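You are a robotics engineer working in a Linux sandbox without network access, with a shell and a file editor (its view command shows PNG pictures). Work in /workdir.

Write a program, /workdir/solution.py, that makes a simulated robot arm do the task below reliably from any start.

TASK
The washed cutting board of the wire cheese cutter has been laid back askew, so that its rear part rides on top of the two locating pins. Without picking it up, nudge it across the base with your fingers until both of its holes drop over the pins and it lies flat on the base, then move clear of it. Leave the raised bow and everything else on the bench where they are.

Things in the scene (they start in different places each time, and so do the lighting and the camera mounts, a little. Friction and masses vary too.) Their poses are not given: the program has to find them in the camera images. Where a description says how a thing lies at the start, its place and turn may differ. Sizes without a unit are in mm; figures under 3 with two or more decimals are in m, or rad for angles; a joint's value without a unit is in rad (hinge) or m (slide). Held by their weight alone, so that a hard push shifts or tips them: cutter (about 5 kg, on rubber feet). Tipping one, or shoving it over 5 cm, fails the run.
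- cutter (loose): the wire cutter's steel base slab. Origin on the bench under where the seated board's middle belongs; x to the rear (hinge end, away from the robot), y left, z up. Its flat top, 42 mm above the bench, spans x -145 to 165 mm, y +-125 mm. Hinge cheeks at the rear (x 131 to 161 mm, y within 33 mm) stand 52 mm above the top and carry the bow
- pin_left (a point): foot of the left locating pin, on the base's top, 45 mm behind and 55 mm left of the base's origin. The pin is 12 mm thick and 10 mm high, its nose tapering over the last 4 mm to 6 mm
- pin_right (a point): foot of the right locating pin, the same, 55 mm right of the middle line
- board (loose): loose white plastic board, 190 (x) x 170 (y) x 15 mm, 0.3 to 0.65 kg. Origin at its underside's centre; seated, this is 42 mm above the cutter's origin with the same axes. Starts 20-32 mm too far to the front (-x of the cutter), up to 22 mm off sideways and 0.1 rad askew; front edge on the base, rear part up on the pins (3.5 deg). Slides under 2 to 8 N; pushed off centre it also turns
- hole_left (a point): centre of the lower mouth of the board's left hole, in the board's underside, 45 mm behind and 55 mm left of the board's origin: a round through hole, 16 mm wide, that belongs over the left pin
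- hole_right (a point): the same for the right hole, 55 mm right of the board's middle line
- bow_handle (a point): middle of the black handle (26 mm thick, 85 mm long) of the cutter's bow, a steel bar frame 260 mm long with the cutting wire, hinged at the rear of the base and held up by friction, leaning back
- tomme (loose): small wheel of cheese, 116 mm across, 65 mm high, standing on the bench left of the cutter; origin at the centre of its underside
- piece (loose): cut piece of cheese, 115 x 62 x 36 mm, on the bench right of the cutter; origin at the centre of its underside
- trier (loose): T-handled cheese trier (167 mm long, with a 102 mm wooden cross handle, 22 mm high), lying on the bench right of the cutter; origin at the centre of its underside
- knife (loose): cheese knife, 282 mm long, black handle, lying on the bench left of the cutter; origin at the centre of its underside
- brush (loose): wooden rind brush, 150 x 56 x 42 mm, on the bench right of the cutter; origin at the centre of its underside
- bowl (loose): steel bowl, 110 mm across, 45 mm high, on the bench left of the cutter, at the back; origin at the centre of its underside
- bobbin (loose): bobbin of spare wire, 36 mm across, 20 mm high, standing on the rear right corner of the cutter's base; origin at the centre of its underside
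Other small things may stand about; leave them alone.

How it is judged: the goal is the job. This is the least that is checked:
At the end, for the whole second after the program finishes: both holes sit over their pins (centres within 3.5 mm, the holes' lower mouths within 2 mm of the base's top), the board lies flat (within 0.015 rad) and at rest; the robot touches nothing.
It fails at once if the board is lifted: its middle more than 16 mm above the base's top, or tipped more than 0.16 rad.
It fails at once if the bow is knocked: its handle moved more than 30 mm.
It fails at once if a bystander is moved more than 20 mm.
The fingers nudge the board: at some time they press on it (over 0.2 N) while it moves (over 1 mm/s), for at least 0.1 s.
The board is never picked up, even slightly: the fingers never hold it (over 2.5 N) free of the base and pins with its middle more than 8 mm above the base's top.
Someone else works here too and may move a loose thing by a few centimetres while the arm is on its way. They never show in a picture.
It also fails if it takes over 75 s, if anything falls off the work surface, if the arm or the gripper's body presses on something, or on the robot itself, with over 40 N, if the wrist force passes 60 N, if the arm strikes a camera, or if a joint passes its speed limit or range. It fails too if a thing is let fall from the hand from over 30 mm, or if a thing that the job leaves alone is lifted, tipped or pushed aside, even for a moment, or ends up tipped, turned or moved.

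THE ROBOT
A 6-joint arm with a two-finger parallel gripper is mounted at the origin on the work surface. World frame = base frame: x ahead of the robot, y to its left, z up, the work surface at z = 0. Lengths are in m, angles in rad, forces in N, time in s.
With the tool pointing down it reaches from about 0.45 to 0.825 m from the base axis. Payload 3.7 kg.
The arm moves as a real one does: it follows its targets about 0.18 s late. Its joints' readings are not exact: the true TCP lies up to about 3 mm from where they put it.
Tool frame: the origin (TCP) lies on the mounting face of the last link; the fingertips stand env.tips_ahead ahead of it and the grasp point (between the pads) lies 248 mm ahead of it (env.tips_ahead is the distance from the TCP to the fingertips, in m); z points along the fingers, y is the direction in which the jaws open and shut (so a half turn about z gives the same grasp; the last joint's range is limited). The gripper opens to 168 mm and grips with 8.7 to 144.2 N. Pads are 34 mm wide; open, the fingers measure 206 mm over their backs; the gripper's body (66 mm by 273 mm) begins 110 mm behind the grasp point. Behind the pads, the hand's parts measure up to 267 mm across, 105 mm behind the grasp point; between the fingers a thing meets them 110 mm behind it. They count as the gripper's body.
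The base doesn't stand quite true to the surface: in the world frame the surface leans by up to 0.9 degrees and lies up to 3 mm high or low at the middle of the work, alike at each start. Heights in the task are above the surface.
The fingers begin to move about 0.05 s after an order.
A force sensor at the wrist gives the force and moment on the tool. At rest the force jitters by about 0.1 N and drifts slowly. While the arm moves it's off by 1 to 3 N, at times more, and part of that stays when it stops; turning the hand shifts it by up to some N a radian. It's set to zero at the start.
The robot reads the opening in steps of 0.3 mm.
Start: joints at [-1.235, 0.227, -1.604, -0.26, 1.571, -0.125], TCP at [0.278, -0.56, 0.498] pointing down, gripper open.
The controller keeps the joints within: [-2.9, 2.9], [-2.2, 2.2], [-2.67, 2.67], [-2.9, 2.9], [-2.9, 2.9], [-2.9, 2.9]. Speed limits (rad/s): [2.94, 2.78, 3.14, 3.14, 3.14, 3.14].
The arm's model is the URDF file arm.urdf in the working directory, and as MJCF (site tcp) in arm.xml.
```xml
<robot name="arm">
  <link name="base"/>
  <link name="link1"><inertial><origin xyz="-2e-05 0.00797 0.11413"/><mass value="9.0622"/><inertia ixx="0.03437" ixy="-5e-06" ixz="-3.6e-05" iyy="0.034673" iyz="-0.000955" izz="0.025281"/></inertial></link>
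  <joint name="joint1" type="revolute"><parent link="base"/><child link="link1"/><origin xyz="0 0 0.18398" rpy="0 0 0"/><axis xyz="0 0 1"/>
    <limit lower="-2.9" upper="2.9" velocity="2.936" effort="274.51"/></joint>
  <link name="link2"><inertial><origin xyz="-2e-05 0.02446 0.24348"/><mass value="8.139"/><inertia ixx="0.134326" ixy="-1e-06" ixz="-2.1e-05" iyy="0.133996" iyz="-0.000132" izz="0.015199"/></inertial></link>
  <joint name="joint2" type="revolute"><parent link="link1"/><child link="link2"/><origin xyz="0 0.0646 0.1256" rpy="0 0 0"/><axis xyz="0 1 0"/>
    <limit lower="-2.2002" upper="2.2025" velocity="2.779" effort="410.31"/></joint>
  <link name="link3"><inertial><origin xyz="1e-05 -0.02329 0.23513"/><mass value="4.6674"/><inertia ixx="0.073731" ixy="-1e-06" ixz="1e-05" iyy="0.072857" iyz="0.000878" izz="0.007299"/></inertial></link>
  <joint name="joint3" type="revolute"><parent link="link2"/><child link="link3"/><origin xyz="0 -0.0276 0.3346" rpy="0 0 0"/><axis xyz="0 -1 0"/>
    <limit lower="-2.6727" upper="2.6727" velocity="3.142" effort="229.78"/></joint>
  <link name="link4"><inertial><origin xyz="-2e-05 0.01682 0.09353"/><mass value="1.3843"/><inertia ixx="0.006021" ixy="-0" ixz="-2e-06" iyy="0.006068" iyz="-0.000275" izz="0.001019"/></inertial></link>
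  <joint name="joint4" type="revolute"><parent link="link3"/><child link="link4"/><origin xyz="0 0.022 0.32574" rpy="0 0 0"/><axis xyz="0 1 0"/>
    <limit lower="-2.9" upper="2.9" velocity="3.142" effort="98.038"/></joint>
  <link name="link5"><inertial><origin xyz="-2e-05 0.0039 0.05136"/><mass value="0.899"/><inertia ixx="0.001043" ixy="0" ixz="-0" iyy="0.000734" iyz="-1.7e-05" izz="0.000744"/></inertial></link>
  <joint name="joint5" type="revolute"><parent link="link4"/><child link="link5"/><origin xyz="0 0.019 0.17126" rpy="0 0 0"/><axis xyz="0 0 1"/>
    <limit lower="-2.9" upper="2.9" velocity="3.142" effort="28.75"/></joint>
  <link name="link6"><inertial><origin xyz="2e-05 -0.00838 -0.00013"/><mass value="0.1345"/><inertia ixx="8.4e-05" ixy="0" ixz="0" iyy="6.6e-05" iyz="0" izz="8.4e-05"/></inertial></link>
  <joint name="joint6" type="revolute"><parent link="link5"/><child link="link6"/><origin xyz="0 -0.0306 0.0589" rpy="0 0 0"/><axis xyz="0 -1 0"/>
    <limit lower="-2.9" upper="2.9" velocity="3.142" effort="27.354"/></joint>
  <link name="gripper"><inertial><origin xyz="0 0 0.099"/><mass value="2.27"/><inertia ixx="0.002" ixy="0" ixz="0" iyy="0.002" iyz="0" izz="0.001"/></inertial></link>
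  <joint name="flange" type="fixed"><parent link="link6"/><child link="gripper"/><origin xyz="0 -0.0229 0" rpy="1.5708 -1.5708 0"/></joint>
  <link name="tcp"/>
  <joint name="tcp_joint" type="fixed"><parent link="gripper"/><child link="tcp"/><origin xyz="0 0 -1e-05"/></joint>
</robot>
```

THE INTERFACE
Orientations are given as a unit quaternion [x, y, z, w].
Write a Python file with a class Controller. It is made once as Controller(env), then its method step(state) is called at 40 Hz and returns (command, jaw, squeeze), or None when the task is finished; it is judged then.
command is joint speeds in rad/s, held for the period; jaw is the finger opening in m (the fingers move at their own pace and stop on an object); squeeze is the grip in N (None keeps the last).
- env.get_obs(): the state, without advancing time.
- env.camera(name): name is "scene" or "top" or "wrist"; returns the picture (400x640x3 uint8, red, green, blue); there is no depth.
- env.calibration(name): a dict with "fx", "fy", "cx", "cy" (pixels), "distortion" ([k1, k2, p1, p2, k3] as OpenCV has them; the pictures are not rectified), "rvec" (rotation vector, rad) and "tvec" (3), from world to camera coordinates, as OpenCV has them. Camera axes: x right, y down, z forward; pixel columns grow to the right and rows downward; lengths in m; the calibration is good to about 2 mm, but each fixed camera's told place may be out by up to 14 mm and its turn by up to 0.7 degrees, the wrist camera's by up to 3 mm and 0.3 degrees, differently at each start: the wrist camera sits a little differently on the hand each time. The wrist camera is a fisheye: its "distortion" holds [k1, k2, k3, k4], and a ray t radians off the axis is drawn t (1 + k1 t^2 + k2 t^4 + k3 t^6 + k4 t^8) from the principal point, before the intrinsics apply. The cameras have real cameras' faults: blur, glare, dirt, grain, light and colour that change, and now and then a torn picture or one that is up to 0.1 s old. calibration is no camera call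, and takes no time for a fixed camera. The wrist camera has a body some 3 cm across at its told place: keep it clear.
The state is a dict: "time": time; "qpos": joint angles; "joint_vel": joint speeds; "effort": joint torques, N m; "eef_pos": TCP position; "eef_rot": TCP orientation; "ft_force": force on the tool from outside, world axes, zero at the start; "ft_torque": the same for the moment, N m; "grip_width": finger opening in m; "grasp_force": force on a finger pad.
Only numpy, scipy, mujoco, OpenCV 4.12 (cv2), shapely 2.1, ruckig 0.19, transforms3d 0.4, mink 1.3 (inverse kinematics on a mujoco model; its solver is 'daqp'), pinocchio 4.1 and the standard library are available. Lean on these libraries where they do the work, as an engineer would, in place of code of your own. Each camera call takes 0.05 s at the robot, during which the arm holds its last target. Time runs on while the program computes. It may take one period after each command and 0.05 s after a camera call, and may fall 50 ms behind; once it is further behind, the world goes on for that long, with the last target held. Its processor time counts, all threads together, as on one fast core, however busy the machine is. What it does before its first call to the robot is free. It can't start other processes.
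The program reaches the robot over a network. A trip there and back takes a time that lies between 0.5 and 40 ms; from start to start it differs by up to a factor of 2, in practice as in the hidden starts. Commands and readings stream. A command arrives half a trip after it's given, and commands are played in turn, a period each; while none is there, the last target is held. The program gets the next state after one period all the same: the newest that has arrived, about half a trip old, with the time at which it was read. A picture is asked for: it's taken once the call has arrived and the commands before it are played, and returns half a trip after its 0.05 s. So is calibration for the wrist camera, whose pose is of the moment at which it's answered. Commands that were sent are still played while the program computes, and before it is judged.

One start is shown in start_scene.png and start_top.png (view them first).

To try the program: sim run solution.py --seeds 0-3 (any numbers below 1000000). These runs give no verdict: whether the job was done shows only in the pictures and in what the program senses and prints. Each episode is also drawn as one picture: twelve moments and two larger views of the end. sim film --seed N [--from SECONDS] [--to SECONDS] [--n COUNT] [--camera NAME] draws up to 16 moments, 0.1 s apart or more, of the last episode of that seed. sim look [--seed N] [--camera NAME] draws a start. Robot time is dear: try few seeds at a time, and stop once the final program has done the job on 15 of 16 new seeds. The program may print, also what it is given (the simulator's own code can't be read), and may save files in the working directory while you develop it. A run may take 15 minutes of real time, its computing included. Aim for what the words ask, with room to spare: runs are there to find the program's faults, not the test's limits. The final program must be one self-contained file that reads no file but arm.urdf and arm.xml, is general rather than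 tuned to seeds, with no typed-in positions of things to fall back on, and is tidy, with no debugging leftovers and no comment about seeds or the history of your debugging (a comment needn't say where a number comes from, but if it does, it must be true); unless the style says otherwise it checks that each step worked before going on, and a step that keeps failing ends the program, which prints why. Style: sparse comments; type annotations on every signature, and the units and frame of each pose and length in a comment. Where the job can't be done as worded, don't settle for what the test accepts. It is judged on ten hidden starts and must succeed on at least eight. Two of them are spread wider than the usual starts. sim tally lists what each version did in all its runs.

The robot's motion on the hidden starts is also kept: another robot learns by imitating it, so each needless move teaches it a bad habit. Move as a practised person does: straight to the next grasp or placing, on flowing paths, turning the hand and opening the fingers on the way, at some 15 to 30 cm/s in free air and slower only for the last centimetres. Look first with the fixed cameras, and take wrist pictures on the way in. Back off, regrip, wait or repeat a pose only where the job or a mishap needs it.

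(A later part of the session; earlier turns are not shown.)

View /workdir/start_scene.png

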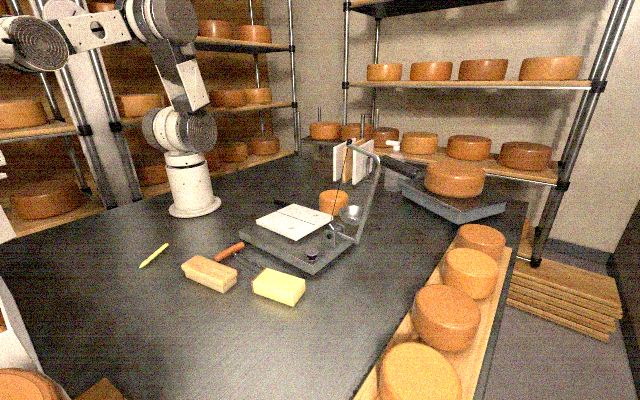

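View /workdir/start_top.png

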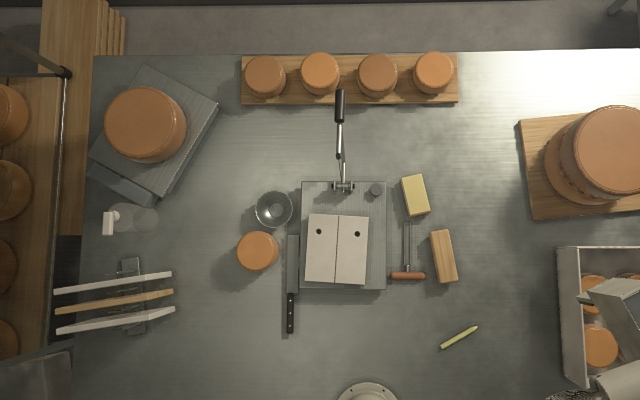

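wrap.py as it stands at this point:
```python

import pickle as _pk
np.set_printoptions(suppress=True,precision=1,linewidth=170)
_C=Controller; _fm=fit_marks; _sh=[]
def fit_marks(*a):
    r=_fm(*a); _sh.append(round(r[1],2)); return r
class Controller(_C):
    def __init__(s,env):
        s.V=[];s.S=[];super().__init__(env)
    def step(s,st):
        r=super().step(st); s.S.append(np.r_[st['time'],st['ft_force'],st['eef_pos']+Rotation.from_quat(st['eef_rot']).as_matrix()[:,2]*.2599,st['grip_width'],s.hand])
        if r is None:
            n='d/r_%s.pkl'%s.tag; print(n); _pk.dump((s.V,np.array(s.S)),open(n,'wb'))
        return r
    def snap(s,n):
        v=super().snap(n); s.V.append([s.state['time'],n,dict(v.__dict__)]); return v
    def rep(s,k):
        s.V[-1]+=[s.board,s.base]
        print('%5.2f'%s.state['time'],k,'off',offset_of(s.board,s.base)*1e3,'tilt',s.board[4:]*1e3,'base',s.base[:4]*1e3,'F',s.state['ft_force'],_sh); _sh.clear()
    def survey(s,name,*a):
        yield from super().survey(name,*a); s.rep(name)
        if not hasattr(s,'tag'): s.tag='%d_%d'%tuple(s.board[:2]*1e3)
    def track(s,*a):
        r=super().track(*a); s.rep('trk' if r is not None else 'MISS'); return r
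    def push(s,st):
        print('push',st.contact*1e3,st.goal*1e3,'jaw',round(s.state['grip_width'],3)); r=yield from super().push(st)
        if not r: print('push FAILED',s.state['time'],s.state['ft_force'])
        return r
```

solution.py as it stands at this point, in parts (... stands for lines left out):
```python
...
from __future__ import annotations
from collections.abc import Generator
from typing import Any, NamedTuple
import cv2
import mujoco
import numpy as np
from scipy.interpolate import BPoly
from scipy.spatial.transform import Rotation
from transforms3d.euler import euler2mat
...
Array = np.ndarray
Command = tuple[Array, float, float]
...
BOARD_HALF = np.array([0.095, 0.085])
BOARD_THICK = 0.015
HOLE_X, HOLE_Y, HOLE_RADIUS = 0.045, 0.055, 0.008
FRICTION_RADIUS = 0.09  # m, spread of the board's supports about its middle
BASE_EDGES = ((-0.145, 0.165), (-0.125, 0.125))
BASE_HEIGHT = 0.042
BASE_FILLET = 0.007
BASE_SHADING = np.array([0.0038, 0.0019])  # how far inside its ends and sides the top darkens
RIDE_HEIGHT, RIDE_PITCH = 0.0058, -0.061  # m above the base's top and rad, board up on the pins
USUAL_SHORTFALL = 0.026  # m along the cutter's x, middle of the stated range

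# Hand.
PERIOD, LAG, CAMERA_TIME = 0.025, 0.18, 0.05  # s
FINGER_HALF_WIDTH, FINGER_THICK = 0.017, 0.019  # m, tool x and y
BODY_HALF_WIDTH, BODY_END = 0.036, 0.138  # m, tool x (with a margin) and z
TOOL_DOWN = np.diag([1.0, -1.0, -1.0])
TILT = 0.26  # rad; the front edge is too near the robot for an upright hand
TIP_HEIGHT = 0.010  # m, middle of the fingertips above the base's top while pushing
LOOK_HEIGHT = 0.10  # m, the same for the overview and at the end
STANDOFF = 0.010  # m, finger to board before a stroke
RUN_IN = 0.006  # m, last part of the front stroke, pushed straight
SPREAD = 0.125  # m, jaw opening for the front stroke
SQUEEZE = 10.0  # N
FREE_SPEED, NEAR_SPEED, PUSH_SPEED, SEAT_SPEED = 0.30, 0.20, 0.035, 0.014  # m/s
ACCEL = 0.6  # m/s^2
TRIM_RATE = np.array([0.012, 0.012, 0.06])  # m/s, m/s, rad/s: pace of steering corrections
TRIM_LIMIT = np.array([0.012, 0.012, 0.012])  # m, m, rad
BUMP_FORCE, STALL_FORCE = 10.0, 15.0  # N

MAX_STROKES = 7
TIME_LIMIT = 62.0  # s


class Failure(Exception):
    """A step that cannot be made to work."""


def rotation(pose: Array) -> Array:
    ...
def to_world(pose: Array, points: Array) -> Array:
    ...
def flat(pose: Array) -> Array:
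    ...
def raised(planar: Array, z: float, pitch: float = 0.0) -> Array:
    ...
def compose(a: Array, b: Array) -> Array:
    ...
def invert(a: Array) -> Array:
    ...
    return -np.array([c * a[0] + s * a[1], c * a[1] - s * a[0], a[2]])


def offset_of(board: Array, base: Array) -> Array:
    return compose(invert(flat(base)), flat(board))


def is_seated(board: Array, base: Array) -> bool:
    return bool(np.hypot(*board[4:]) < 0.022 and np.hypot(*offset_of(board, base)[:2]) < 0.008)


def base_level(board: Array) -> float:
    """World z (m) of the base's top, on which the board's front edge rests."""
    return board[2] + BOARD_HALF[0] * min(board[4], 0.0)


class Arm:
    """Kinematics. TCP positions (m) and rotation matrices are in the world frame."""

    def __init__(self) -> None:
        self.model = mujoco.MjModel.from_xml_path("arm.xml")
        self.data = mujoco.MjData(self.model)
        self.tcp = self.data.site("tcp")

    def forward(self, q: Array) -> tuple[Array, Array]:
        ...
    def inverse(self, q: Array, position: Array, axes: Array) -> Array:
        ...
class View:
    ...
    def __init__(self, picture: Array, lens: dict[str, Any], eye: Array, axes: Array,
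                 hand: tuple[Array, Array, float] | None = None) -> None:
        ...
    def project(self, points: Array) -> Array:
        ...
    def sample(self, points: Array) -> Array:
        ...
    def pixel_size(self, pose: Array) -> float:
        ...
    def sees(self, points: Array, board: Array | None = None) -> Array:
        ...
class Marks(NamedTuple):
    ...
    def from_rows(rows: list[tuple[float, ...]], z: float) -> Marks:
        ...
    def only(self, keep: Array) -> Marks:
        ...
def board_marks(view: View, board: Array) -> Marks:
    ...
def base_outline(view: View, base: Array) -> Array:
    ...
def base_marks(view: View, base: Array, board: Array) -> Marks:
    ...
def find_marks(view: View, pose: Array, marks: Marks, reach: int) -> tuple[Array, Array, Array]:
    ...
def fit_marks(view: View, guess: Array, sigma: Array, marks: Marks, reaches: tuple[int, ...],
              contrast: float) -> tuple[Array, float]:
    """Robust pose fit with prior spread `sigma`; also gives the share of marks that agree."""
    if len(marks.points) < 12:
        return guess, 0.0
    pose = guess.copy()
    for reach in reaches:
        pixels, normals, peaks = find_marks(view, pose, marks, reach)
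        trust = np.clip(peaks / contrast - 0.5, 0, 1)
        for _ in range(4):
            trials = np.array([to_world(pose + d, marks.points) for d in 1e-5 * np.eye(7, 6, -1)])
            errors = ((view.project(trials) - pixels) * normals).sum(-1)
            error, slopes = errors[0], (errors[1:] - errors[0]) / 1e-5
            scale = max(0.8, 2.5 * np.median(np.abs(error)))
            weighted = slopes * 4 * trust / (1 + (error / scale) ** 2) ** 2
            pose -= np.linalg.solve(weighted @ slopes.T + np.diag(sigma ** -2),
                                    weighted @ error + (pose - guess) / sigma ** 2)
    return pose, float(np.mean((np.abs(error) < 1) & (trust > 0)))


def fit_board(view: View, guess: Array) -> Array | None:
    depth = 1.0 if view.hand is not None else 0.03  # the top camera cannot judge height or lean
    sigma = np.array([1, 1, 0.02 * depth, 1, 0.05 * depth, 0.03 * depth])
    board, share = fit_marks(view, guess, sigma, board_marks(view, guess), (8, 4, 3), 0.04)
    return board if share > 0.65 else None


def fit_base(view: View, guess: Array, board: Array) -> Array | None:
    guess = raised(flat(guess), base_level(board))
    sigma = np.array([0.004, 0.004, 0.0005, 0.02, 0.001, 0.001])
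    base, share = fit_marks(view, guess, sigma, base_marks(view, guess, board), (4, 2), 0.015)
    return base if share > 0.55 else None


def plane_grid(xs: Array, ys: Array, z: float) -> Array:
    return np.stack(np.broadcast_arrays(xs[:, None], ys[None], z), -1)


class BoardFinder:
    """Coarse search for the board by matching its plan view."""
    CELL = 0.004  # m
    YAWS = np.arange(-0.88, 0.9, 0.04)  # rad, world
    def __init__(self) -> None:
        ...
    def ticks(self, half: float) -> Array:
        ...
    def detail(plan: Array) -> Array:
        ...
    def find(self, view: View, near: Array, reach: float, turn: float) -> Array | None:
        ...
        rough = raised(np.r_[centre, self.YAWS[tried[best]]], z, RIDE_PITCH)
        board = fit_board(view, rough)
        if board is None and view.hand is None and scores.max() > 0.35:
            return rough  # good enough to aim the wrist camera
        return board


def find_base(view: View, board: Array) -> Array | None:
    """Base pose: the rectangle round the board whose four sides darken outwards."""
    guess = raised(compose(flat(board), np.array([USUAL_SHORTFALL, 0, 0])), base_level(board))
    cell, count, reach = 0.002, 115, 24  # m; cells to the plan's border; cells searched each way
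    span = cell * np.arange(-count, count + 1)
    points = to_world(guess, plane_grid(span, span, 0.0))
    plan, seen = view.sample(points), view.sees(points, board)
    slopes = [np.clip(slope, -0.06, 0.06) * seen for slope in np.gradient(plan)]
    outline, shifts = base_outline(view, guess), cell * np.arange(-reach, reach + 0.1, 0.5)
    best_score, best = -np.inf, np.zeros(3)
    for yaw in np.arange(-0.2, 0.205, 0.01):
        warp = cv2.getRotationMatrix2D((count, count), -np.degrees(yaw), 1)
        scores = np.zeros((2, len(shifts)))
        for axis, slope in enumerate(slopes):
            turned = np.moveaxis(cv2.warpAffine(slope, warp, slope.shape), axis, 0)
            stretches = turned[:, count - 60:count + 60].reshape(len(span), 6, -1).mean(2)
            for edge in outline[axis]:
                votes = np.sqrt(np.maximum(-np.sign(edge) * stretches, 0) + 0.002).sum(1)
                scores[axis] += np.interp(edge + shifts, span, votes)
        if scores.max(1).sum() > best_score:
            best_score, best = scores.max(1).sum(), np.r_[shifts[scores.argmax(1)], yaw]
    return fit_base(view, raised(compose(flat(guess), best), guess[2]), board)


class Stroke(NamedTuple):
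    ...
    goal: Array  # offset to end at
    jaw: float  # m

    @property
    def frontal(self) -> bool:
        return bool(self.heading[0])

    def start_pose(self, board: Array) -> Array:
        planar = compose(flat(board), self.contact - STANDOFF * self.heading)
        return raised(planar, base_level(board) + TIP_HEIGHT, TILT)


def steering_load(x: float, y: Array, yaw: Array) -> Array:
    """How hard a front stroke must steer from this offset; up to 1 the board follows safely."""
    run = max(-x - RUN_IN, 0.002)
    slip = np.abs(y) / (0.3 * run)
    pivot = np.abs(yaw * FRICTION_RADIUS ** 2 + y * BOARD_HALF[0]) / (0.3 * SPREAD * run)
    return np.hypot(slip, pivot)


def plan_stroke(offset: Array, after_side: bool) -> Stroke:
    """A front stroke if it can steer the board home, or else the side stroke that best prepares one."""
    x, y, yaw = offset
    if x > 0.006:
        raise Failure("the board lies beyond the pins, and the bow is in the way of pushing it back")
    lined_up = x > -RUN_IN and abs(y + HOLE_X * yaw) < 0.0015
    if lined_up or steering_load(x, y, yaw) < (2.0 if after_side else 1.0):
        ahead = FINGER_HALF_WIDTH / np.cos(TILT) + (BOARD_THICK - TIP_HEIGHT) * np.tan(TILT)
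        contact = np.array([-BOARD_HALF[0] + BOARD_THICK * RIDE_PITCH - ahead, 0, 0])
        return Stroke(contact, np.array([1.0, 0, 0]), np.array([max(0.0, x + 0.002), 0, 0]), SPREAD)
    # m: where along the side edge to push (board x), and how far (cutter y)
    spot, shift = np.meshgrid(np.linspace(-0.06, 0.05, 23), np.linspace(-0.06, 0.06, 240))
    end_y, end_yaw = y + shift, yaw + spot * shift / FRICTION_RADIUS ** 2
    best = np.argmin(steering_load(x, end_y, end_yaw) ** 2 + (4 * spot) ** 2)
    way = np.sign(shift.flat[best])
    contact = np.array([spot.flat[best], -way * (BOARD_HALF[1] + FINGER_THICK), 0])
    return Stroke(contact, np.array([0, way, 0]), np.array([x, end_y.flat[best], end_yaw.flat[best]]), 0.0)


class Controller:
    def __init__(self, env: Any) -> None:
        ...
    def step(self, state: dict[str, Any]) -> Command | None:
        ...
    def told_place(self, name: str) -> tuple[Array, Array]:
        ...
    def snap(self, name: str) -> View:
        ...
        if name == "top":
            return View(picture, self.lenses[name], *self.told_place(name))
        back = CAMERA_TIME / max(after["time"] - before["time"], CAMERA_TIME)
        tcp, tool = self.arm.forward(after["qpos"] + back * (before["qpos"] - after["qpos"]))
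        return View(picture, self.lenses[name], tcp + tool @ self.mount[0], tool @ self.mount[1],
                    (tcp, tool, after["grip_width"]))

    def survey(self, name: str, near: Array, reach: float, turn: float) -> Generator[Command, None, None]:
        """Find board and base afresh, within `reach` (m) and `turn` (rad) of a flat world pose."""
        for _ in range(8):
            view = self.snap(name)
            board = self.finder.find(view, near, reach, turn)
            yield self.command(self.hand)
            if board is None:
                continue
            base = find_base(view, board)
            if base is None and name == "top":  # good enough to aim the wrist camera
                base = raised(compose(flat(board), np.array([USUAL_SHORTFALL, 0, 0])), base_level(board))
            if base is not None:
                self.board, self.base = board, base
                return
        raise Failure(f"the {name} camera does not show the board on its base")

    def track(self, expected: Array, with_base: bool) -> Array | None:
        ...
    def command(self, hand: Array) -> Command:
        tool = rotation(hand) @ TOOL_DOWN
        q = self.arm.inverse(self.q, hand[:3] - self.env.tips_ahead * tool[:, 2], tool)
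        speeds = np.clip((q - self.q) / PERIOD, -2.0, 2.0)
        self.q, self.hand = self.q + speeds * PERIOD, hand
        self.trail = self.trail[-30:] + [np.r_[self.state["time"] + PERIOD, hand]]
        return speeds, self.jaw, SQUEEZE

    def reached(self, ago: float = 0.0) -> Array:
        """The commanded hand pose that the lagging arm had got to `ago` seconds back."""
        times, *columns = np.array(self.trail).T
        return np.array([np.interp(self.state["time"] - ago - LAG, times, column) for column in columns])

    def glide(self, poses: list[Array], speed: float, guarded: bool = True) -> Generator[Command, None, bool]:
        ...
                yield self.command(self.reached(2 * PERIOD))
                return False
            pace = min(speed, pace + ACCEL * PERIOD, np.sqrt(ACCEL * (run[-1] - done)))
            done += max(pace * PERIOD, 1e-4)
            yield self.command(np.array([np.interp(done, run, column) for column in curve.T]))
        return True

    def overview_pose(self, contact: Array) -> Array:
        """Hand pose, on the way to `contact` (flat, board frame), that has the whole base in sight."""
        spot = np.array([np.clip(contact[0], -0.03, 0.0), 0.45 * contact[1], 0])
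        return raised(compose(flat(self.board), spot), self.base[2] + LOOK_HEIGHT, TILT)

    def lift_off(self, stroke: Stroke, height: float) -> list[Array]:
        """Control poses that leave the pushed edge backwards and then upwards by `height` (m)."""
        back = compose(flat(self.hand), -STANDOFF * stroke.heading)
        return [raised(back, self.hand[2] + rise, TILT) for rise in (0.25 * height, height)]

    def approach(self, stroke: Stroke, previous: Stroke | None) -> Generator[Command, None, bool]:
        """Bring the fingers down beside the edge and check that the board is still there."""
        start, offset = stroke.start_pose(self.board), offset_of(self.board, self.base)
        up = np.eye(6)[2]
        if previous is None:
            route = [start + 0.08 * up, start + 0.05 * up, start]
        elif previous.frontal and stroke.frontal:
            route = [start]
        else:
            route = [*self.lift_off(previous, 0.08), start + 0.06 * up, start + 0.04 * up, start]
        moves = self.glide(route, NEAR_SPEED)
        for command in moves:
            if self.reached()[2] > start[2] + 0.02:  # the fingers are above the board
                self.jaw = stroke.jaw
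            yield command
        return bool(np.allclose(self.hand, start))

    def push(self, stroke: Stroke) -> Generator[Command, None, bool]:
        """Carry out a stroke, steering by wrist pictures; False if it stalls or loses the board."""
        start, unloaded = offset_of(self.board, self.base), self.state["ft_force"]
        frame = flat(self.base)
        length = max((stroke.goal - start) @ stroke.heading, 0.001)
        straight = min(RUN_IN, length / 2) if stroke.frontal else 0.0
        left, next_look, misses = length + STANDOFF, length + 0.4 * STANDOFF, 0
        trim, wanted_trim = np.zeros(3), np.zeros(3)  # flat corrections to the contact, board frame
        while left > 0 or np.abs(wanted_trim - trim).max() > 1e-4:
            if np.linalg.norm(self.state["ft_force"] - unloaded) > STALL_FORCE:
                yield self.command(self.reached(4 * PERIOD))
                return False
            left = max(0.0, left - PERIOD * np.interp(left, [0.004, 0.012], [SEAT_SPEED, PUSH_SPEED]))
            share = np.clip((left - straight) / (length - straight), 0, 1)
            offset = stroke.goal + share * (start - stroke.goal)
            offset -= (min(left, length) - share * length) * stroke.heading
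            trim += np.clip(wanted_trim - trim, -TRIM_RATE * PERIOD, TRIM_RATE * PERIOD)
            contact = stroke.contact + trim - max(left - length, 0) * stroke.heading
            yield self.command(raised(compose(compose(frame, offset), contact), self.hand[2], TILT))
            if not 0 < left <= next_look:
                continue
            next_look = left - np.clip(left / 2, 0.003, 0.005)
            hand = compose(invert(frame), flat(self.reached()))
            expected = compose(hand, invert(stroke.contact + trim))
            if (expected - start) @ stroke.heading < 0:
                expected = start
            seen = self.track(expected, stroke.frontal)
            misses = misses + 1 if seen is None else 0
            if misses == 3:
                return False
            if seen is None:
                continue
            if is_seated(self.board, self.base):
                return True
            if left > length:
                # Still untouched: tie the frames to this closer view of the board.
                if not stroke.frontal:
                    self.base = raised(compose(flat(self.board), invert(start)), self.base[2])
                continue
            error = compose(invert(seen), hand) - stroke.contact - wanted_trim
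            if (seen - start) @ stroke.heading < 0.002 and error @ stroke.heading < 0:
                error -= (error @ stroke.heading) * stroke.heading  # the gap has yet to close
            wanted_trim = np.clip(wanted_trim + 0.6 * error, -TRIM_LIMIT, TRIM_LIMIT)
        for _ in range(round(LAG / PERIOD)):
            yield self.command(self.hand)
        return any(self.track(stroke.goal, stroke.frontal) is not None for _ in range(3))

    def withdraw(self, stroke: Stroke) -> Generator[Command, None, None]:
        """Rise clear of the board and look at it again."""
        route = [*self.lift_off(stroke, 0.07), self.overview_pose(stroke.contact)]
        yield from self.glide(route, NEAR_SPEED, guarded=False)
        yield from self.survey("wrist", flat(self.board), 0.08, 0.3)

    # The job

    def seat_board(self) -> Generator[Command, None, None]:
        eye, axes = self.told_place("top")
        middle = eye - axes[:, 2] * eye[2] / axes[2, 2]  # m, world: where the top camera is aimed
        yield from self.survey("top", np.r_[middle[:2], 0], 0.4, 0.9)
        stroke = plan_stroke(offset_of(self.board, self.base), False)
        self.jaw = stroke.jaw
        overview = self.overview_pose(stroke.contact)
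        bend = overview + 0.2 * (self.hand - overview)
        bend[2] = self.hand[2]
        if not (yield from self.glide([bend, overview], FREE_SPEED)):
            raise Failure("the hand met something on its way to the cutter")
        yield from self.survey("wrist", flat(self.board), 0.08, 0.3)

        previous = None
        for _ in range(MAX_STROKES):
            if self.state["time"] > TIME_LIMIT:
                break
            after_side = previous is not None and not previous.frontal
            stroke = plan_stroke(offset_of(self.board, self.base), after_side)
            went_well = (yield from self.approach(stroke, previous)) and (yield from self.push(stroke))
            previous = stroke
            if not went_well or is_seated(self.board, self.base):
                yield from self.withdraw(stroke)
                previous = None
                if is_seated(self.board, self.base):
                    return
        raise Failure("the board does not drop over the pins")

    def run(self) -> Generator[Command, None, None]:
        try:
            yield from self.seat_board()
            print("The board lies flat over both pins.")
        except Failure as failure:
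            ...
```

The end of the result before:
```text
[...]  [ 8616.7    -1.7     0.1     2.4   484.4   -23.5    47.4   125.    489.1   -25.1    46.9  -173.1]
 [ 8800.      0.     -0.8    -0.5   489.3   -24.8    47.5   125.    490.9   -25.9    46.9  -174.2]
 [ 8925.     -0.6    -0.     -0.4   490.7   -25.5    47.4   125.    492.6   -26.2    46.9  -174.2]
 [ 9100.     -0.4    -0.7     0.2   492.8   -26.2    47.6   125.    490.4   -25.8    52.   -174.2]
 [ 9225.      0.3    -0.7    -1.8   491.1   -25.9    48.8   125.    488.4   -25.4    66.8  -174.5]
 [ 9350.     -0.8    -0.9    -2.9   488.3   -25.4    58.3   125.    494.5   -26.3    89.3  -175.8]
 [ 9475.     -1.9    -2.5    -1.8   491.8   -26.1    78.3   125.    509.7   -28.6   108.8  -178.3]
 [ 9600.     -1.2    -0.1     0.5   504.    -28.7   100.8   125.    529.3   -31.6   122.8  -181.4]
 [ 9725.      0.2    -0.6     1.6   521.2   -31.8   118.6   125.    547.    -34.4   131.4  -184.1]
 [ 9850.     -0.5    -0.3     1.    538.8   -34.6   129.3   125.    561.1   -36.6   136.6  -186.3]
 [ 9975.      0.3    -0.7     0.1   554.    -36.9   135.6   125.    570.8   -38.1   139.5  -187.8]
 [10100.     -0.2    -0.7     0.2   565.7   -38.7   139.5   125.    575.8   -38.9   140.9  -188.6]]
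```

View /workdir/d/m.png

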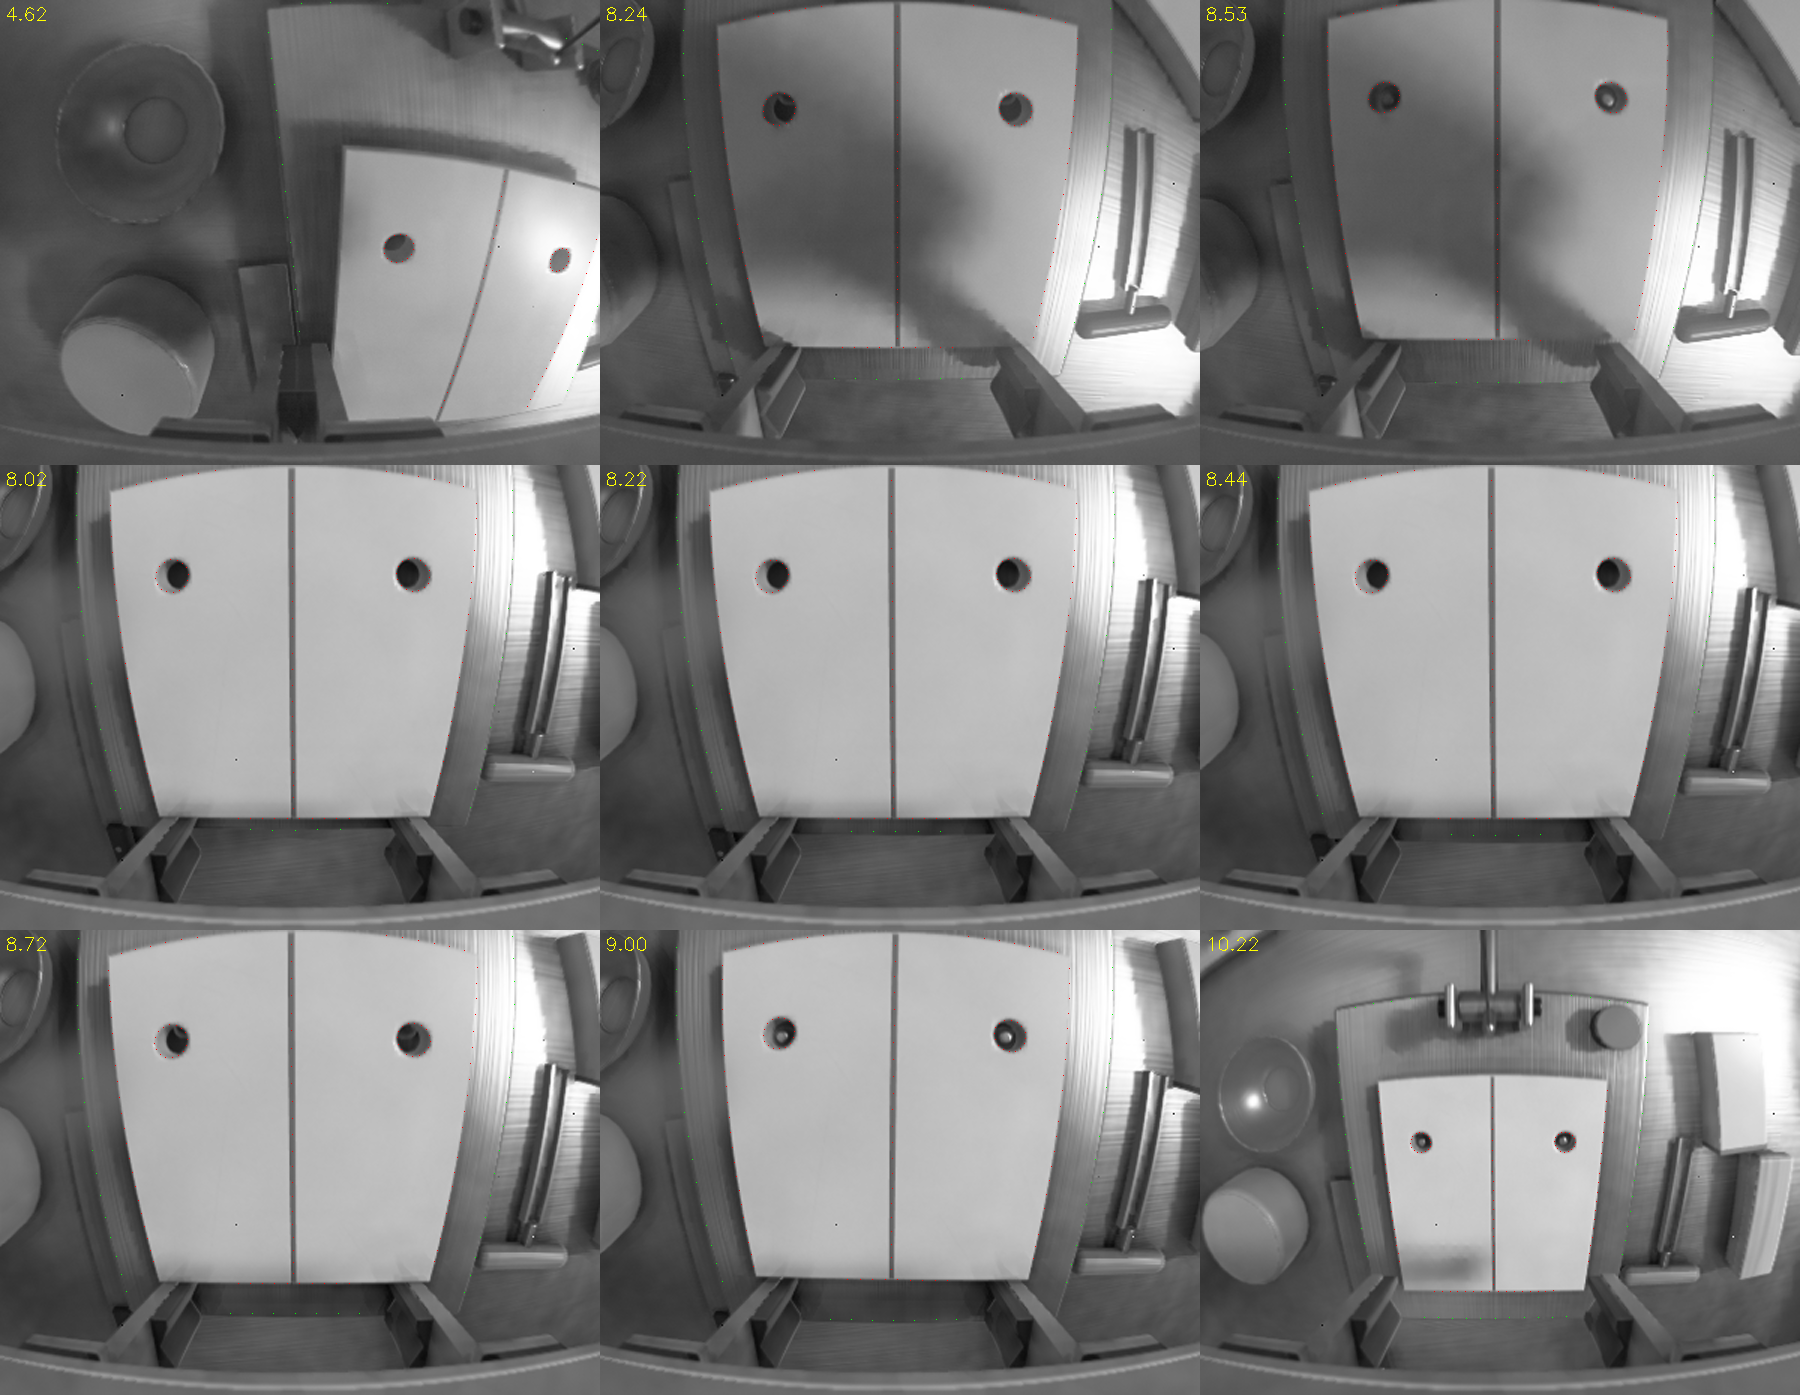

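```bash
cd /workdir; python - <<'E'
s=open('solution.py').read()
def R(a,b):
    global s
    assert s.count(a)==1,a
    s=s.replace(a,b)
def between(a,b,new):
    global s
    i=s.index(a);j=s.index(b,i);s=s[:i]+new+s[j:]
R("[:2]) < 0.008)","[:2]) < 0.015)")
R('''def is_seated(board: Array, base: Array) -> bool:
''','''def is_seated(board: Array, base: Array) -> bool:
    """This near its place, the board can only lie flat with both pins in its holes."""
''')
R('''contrast: float) -> tuple[Array, float]:
    """Robust pose fit with prior spread `sigma`; also gives the share of marks that agree."""
    if len(marks.points) < 12:
        return guess, 0.0
''','''contrast: float) -> tuple[Array, Array]:
    """Robust pose fit with prior spread `sigma`; also tells which marks agree with it."""
    if len(marks.points) < 12:
        return guess, np.zeros(len(marks.points), bool)
''')
R("return pose, float(np.mean((np.abs(error) < 1) & (trust > 0)))","return pose, (np.abs(error) < 1) & (trust > 0)")
between("    board, share = fit_marks","def plane_grid",'''    marks = board_marks(view, guess)
    board, agree = fit_marks(view, guess, sigma, marks, (8, 4, 3), 0.04)
    on_rims = marks.halves < 0.001
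    return board if agree.sum() > 0.55 * len(agree) and agree[on_rims].sum() >= 12 else None


def fit_base(view: View, guess: Array, board: Array, sides_only: bool = False) -> Array | None:
    guess = raised(flat(guess), base_level(board))
    sigma = np.array([0.004, 0.004, 0.0005, 0.02, 0.001, 0.001])
    marks = base_marks(view, guess, board)
    if sides_only:
        marks = marks.only(marks.normals[:, 0] == 0)
    base, agree = fit_marks(view, guess, sigma, marks, (4, 2), 0.015)
    return base if agree.sum() > 0.55 * len(agree) else None


''')
between("def find_base","    cell, count",'''def find_base(view: View, board: Array, expected: Array) -> Array | None:
    """Base pose: the rectangle whose sides darken outwards, by preference at the `expected` offset."""
    guess = base_under(board, expected)
''')
R("scores = np.zeros((2, len(shifts)))","scores = np.tile(0.15 * np.exp(-(shifts / 0.008) ** 2), (2, 1))")
R('''class Arm:
''','''def base_under(board: Array, offset: Array) -> Array:
    return raised(compose(flat(board), invert(offset)), base_level(board))


class Arm:
''')
R("USUAL_SHORTFALL = 0.026  # m along the cutter's x, middle of the stated range","USUAL_OFFSET = np.array([-0.026, 0.0, 0.0])  # middle of the stated range; the first search is centred on it")
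between("\n    def start_pose","\n\ndef steering_load","")
R("up to 1 the board follows safely","at about 2 the board stops following")
R("(2.0 if after_side else 1.0)","(1.8 if after_side else 1.25)")
between("    def survey","    # Moving",'''    def survey(self, name: str) -> Generator[Command, None, None]:
        """Find board and base afresh: all over the bench from the top, near the last fix from the wrist."""
        if name == "top":
            eye, axes = self.told_place(name)
            aim = eye - axes[:, 2] * eye[2] / axes[2, 2]  # m, world
            near, reach, turn, expected = np.r_[aim[:2], 0], 0.4, 0.9, USUAL_OFFSET
        else:
            near, reach, turn, expected = flat(self.board), 0.08, 0.4, offset_of(self.board, self.base)
        for _ in range(8):
            view = self.snap(name)
            board = self.finder.find(view, near, reach, turn)
            base = None if board is None else find_base(view, board, expected)
            if board is not None and base is None and name == "top":
                base = base_under(board, expected)  # only ever used to aim the wrist camera
            if base is not None:
                self.board, self.base = board, base
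                return
            yield from self.hold(0.1)
        raise Failure(f"the {name} camera does not show the board on its base")

    def track(self, expected: Array, with_base: bool) -> Array | None:
        """Offset seen in a wrist picture, near the `expected` one; None if the picture is no good."""
        view, pitch = self.snap("wrist"), min(self.board[4], 0.0)
        guess = raised(compose(flat(self.base), expected), self.base[2] - BOARD_HALF[0] * pitch, pitch)
        board = fit_board(view, guess)
        if board is None:
            return None
        self.board = board
        # The base's front edge lies in the hand's shadow and its rear edge out of the picture.
        base = fit_base(view, self.base, board, sides_only=True) if with_base else None
        return offset_of(board, self.base if base is None else base)

    def confirm(self, expected: Array) -> bool:
        """Whether the board is to be seen about at the `expected` offset."""
        for _ in range(3):
            seen = self.track(expected, False)
            if seen is not None and np.all(np.abs(seen - expected) < [0.008, 0.008, 0.05]):
                return True
        return False

''')
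R('''    def reached(''','''    def hold(self, duration: float) -> Generator[Command, None, None]:
        for _ in range(round(duration / PERIOD)):
            yield self.command(self.hand)

    def reached(''')
between("    def overview_pose","    def lift_off",'''    def overview_pose(self, aside: float = 0.0) -> Array:
        """Hand pose, `aside` (m, cutter y) of the middle line, with the whole base in sight."""
        spot = np.array([-0.05, aside, 0.0])  # cutter frame; keeps the camera short of the bow
        return raised(compose(flat(self.base), spot), self.base[2] + LOOK_HEIGHT, TILT)

''')
between("    def approach","    def run(",'''    def approach(self, stroke: Stroke, previous: Stroke | None) -> Generator[Command, None, bool]:
        """Bring the fingers down beside the edge and check that the board is still there."""
        offset, up = offset_of(self.board, self.base), np.eye(6)[2]
        spot = compose(flat(self.board), stroke.contact - STANDOFF * stroke.heading)
        start = raised(spot, self.base[2] + TIP_HEIGHT, TILT)
        if previous is None:
            # The fingers must have all but finished their travel when they get down to the board.
            self.jaw = stroke.jaw
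            yield from self.hold(abs(self.state["grip_width"] - stroke.jaw) / JAW_SPEED - 0.6)
            route = [start + 0.08 * up, start + 0.05 * up, start]
        else:
            route = [*self.lift_off(previous, 0.08), start + 0.06 * up, start + 0.04 * up, start]
        for command in self.glide(route, NEAR_SPEED):
            if self.reached()[2] > start[2] + 0.02:  # the fingers are above the board
                self.jaw = stroke.jaw
            yield command
        if not (np.allclose(self.hand, start) and self.confirm(offset)):
            return False
        # The board is as yet untouched, so this closer fix of it also places the base.
        self.base = raised(flat(base_under(self.board, offset)), self.base[2])
        return True

    def push(self, stroke: Stroke) -> Generator[Command, None, bool]:
        """Carry out a stroke, steering by wrist pictures; False if it stalls or loses the board."""
        start, frame, unloaded = offset_of(self.board, self.base), flat(self.base), self.state["ft_force"]
        # m along the heading: the board's travel, its unsteered end, and the hand's way left
        length = max((stroke.goal - start) @ stroke.heading, 0.001)
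        straight = min(RUN_IN, length / 2) if stroke.frontal else 0.0
        left, next_look, misses = length + STANDOFF, length - 0.003, 0
        # Flat corrections to the contact, board frame.
        wanted_trim = np.zeros(3)
        trim = compose(invert(flat(self.board)), flat(self.hand)) - stroke.contact + STANDOFF * stroke.heading
        while left > 0 or np.abs(wanted_trim - trim).max() > 1e-4:
            if np.linalg.norm(self.state["ft_force"] - unloaded) > STALL_FORCE:
                yield self.command(self.reached(4 * PERIOD))
                return False
            left = max(0.0, left - PERIOD * np.interp(left, [0.004, 0.012], [SEAT_SPEED, PUSH_SPEED]))
            share = np.clip((left - straight) / (length - straight), 0, 1)
            offset = stroke.goal + share * (start - stroke.goal)
            offset -= (min(left, length) - share * length) * stroke.heading
            trim += np.clip(wanted_trim - trim, -TRIM_RATE * PERIOD, TRIM_RATE * PERIOD)
            contact = stroke.contact + trim - max(left - length, 0) * stroke.heading
            yield self.command(raised(compose(compose(frame, offset), contact), self.hand[2], TILT))
            if not 0 < left <= next_look:
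                continue
            next_look = left - np.clip(left / 2, 0.003, 0.005)
            hand = compose(invert(frame), flat(self.reached()))  # flat, cutter frame
            expected = compose(hand, invert(stroke.contact + trim))
            seen = self.track(expected if (expected - start) @ stroke.heading > 0 else start, stroke.frontal)
            misses = misses + 1 if seen is None else 0
            if misses == 3:
                return False
            if seen is None:
                continue
            if is_seated(self.board, self.base):
                return True
            error = compose(invert(seen), hand) - stroke.contact - wanted_trim
            if (seen - start) @ stroke.heading < 0.002 and error @ stroke.heading < 0:
                continue  # the gap has yet to close
            wanted_trim = np.clip(wanted_trim + 0.6 * error, -TRIM_LIMIT, TRIM_LIMIT)
        yield from self.hold(LAG if stroke.frontal else LAG / 2)
        return self.confirm(stroke.goal)

    def withdraw(self, stroke: Stroke) -> Generator[Command, None, None]:
        """Rise clear of the board and look at it again."""
        route = self.lift_off(stroke, LOOK_HEIGHT)
        if not is_seated(self.board, self.base):
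            route.append(self.overview_pose())
        yield from self.glide(route, NEAR_SPEED, guarded=False)
        yield from self.survey("wrist")

    # The job

    def seat_board(self) -> Generator[Command, None, None]:
        yield from self.survey("top")
        stroke = plan_stroke(offset_of(self.board, self.base), False)
        self.jaw = stroke.jaw
        overview = self.overview_pose(0.45 * stroke.contact[1])
        bend = overview + 0.2 * (self.hand - overview)
        bend[2] = self.hand[2]
        if not (yield from self.glide([bend, overview], FREE_SPEED)):
            raise Failure("the hand met something on its way to the cutter")
        yield from self.survey("wrist")

        previous = None  # the side stroke at whose end the fingers stand
        for _ in range(MAX_STROKES):
            offset = offset_of(self.board, self.base)
            if offset[0] > RUN_IN:
                raise Failure("the board lies beyond the pins, and the bow is in the way of pushing it back")
            stroke = plan_stroke(offset, previous is not None)
            went_well = (yield from self.approach(stroke, previous)) and (yield from self.push(stroke))
            previous = stroke
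            if stroke.frontal or not went_well or is_seated(self.board, self.base):
                yield from self.withdraw(stroke)
                previous = None
                if is_seated(self.board, self.base):
                    return
        raise Failure("the board does not drop over the pins")

''')
between("    if x > 0.006:","    lined_up","")
R("TIME_LIMIT = 62.0  # s\n","")
R("SQUEEZE = 10.0  # N\n","SQUEEZE = 10.0  # N\nJAW_SPEED = 0.15  # m/s\n")
open('solution.py','w').write(s)
w=open('wrap.py').read()
w=w.replace("def rep(s,k):","def rep(s,k,o=None):").replace("offset_of(s.board,s.base)*1e3","(offset_of(s.board,s.base) if o is None else o)*1e3").replace("else 'MISS')","else 'MISS',r)")
open('wrap.py','w').write(w)
E
cat solution.py wrap.py > dev.py; sim run dev.py --seeds 1-5
```

```text
seed 1: stopped at 0.05 s: the program stopped with an error, or used up its computing time (0.05 s)
  peaks (forces smoothed over 0.04 s; joint_speed as a share of its limit): {'wrist_N': 0.01, 'joint_speed': 0.0}
  printed:
    Traceback (most recent call last):
      File "/workdir/dev.py", line 641, in step
        r=super().step(st); s.S.append(np.r_[st['time'],st['ft_force'],st['eef_pos']+Rotation.from_quat(st['eef_rot']).as_matrix()[:,2]*.2599,st['grip_width'],s.hand])
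      File "/workdir/dev.py", line 420, in step
        return next(self.script, None)
      File "/workdir/dev.py", line 624, in run
        yield from self.seat_board()
      File "/workdir/dev.py", line 597, in seat_board
        yield from self.survey("top")
      File "/workdir/dev.py", line 651, in survey
        yield from super().survey(name,*a); s.rep(name)
        ^^^^^^^^^^^^^^^^^^^^^^^^^^^^^^^^^^
      File "/workdir/dev.py", line 449, in survey
        board = self.finder.find(view, near, reach, turn)
      File "/workdir/dev.py", line 334, in find
        board = fit_board(view, rough)
      File "/workdir/dev.py", line 281, in fit_board
        board, agree = fit_marks(view, guess, sigma, marks, (8, 4, 3), 0.04)
                       ~~~~~~~~~^^^^^^^^^^^^^^^^^^^^^^^^^^^^^^^^^^^^^^^^^^^^
      File "/workdir/dev.py", line 636, in fit_marks
        r=_fm(*a); _sh.append(round(r[1],2)); return r
                              ~~~~~^^^^^^^^
    TypeError: type numpy.ndarray doesn't define __round__ method
seed 2: stopped at 0.05 s: the program stopped with an error, or used up its computing time (0.05 s)
  peaks (forces smoothed over 0.04 s; joint_speed as a share of its limit): {'wrist_N': 0.01, 'joint_speed': 0.0}
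  printed:
    Traceback (most recent call last):
      File "/workdir/dev.py", line 641, in step
        r=super().step(st); s.S.append(np.r_[st['time'],st['ft_force'],st['eef_pos']+Rotation.from_quat(st['eef_rot']).as_matrix()[:,2]*.2599,st['grip_width'],s.hand])
      File "/workdir/dev.py", line 420, in step
        return next(self.script, None)
      File "/workdir/dev.py", line 624, in run
        yield from self.seat_board()
      File "/workdir/dev.py", line 597, in seat_board
        yield from self.survey("top")
      File "/workdir/dev.py", line 651, in survey
        yield from super().survey(name,*a); s.rep(name)
        ^^^^^^^^^^^^^^^^^^^^^^^^^^^^^^^^^^
      File "/workdir/dev.py", line 449, in survey
        board = self.finder.find(view, near, reach, turn)
      File "/workdir/dev.py", line 334, in find
        board = fit_board(view, rough)
      File "/workdir/dev.py", line 281, in fit_board
        board, agree = fit_marks(view, guess, sigma, marks, (8, 4, 3), 0.04)
                       ~~~~~~~~~^^^^^^^^^^^^^^^^^^^^^^^^^^^^^^^^^^^^^^^^^^^^
      File "/workdir/dev.py", line 636, in fit_marks
        r=_fm(*a); _sh.append(round(r[1],2)); return r
                              ~~~~~^^^^^^^^
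    TypeError: type numpy.ndarray doesn't define __round__ method
seed 3: stopped at 0.05 s: the program stopped with an error, or used up its computing time (0.05 s)
  peaks (forces smoothed over 0.04 s; joint_speed as a share of its limit): {'wrist_N': 0.01, 'joint_speed': 0.0}
  printed:
    Traceback (most recent call last):
      File "/workdir/dev.py", line 641, in step
        r=super().step(st); s.S.append(np.r_[st['time'],st['ft_force'],st['eef_pos']+Rotation.from_quat(st['eef_rot']).as_matrix()[:,2]*.2599,st['grip_width'],s.hand])
      File "/workdir/dev.py", line 420, in step
        return next(self.script, None)
      File "/workdir/dev.py", line 624, in run
        yield from self.seat_board()
      File "/workdir/dev.py", line 597, in seat_board
        yield from self.survey("top")
      File "/workdir/dev.py", line 651, in survey
        yield from super().survey(name,*a); s.rep(name)
        ^^^^^^^^^^^^^^^^^^^^^^^^^^^^^^^^^^
      File "/workdir/dev.py", line 449, in survey
        board = self.finder.find(view, near, reach, turn)
      File "/workdir/dev.py", line 334, in find
        board = fit_board(view, rough)
      File "/workdir/dev.py", line 281, in fit_board
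        board, agree = fit_marks(view, guess, sigma, marks, (8, 4, 3), 0.04)
                       ~~~~~~~~~^^^^^^^^^^^^^^^^^^^^^^^^^^^^^^^^^^^^^^^^^^^^
      File "/workdir/dev.py", line 636, in fit_marks
        r=_fm(*a); _sh.append(round(r[1],2)); return r
                              ~~~~~^^^^^^^^
    TypeError: type numpy.ndarray doesn't define __round__ method
seed 4: stopped at 0.05 s: the program stopped with an error, or used up its computing time (0.05 s)
  peaks (forces smoothed over 0.04 s; joint_speed as a share of its limit): {'wrist_N': 0.01, 'joint_speed': 0.0}
  printed:
    Traceback (most recent call last):
      File "/workdir/dev.py", line 641, in step
        r=super().step(st); s.S.append(np.r_[st['time'],st['ft_force'],st['eef_pos']+Rotation.from_quat(st['eef_rot']).as_matrix()[:,2]*.2599,st['grip_width'],s.hand])
      File "/workdir/dev.py", line 420, in step
        return next(self.script, None)
      File "/workdir/dev.py", line 624, in run
        yield from self.seat_board()
      File "/workdir/dev.py", line 597, in seat_board
        yield from self.survey("top")
      File "/workdir/dev.py", line 651, in survey
        yield from super().survey(name,*a); s.rep(name)
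        ^^^^^^^^^^^^^^^^^^^^^^^^^^^^^^^^^^
      File "/workdir/dev.py", line 449, in survey
        board = self.finder.find(view, near, reach, turn)
      File "/workdir/dev.py", line 334, in find
        board = fit_board(view, rough)
      File "/workdir/dev.py", line 281, in fit_board
        board, agree = fit_marks(view, guess, sigma, marks, (8, 4, 3), 0.04)
                       ~~~~~~~~~^^^^^^^^^^^^^^^^^^^^^^^^^^^^^^^^^^^^^^^^^^^^
      File "/workdir/dev.py", line 636, in fit_marks
        r=_fm(*a); _sh.append(round(r[1],2)); return r
                              ~~~~~^^^^^^^^
    TypeError: type numpy.ndarray doesn't define __round__ method
seed 5: stopped at 0.05 s: the program stopped with an error, or used up its computing time (0.05 s)
  peaks (forces smoothed over 0.04 s; joint_speed as a share of its limit): {'wrist_N': 0.01, 'joint_speed': 0.0}
  printed:
    Traceback (most recent call last):
      File "/workdir/dev.py", line 641, in step
        r=super().step(st); s.S.append(np.r_[st['time'],st['ft_force'],st['eef_pos']+Rotation.from_quat(st['eef_rot']).as_matrix()[:,2]*.2599,st['grip_width'],s.hand])
      File "/workdir/dev.py", line 420, in step
        return next(self.script, None)
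      File "/workdir/dev.py", line 624, in run
        yield from self.seat_board()
      File "/workdir/dev.py", line 597, in seat_board
        yield from self.survey("top")
      File "/workdir/dev.py", line 651, in survey
        yield from super().survey(name,*a); s.rep(name)
        ^^^^^^^^^^^^^^^^^^^^^^^^^^^^^^^^^^
      File "/workdir/dev.py", line 449, in survey
        board = self.finder.find(view, near, reach, turn)
      File "/workdir/dev.py", line 334, in find
        board = fit_board(view, rough)
      File "/workdir/dev.py", line 281, in fit_board
        board, agree = fit_marks(view, guess, sigma, marks, (8, 4, 3), 0.04)
                       ~~~~~~~~~^^^^^^^^^^^^^^^^^^^^^^^^^^^^^^^^^^^^^^^^^^^^
      File "/workdir/dev.py", line 636, in fit_marks
        r=_fm(*a); _sh.append(round(r[1],2)); return r
                              ~~~~~^^^^^^^^
    TypeError: type numpy.ndarray doesn't define __round__ method
5 run
```

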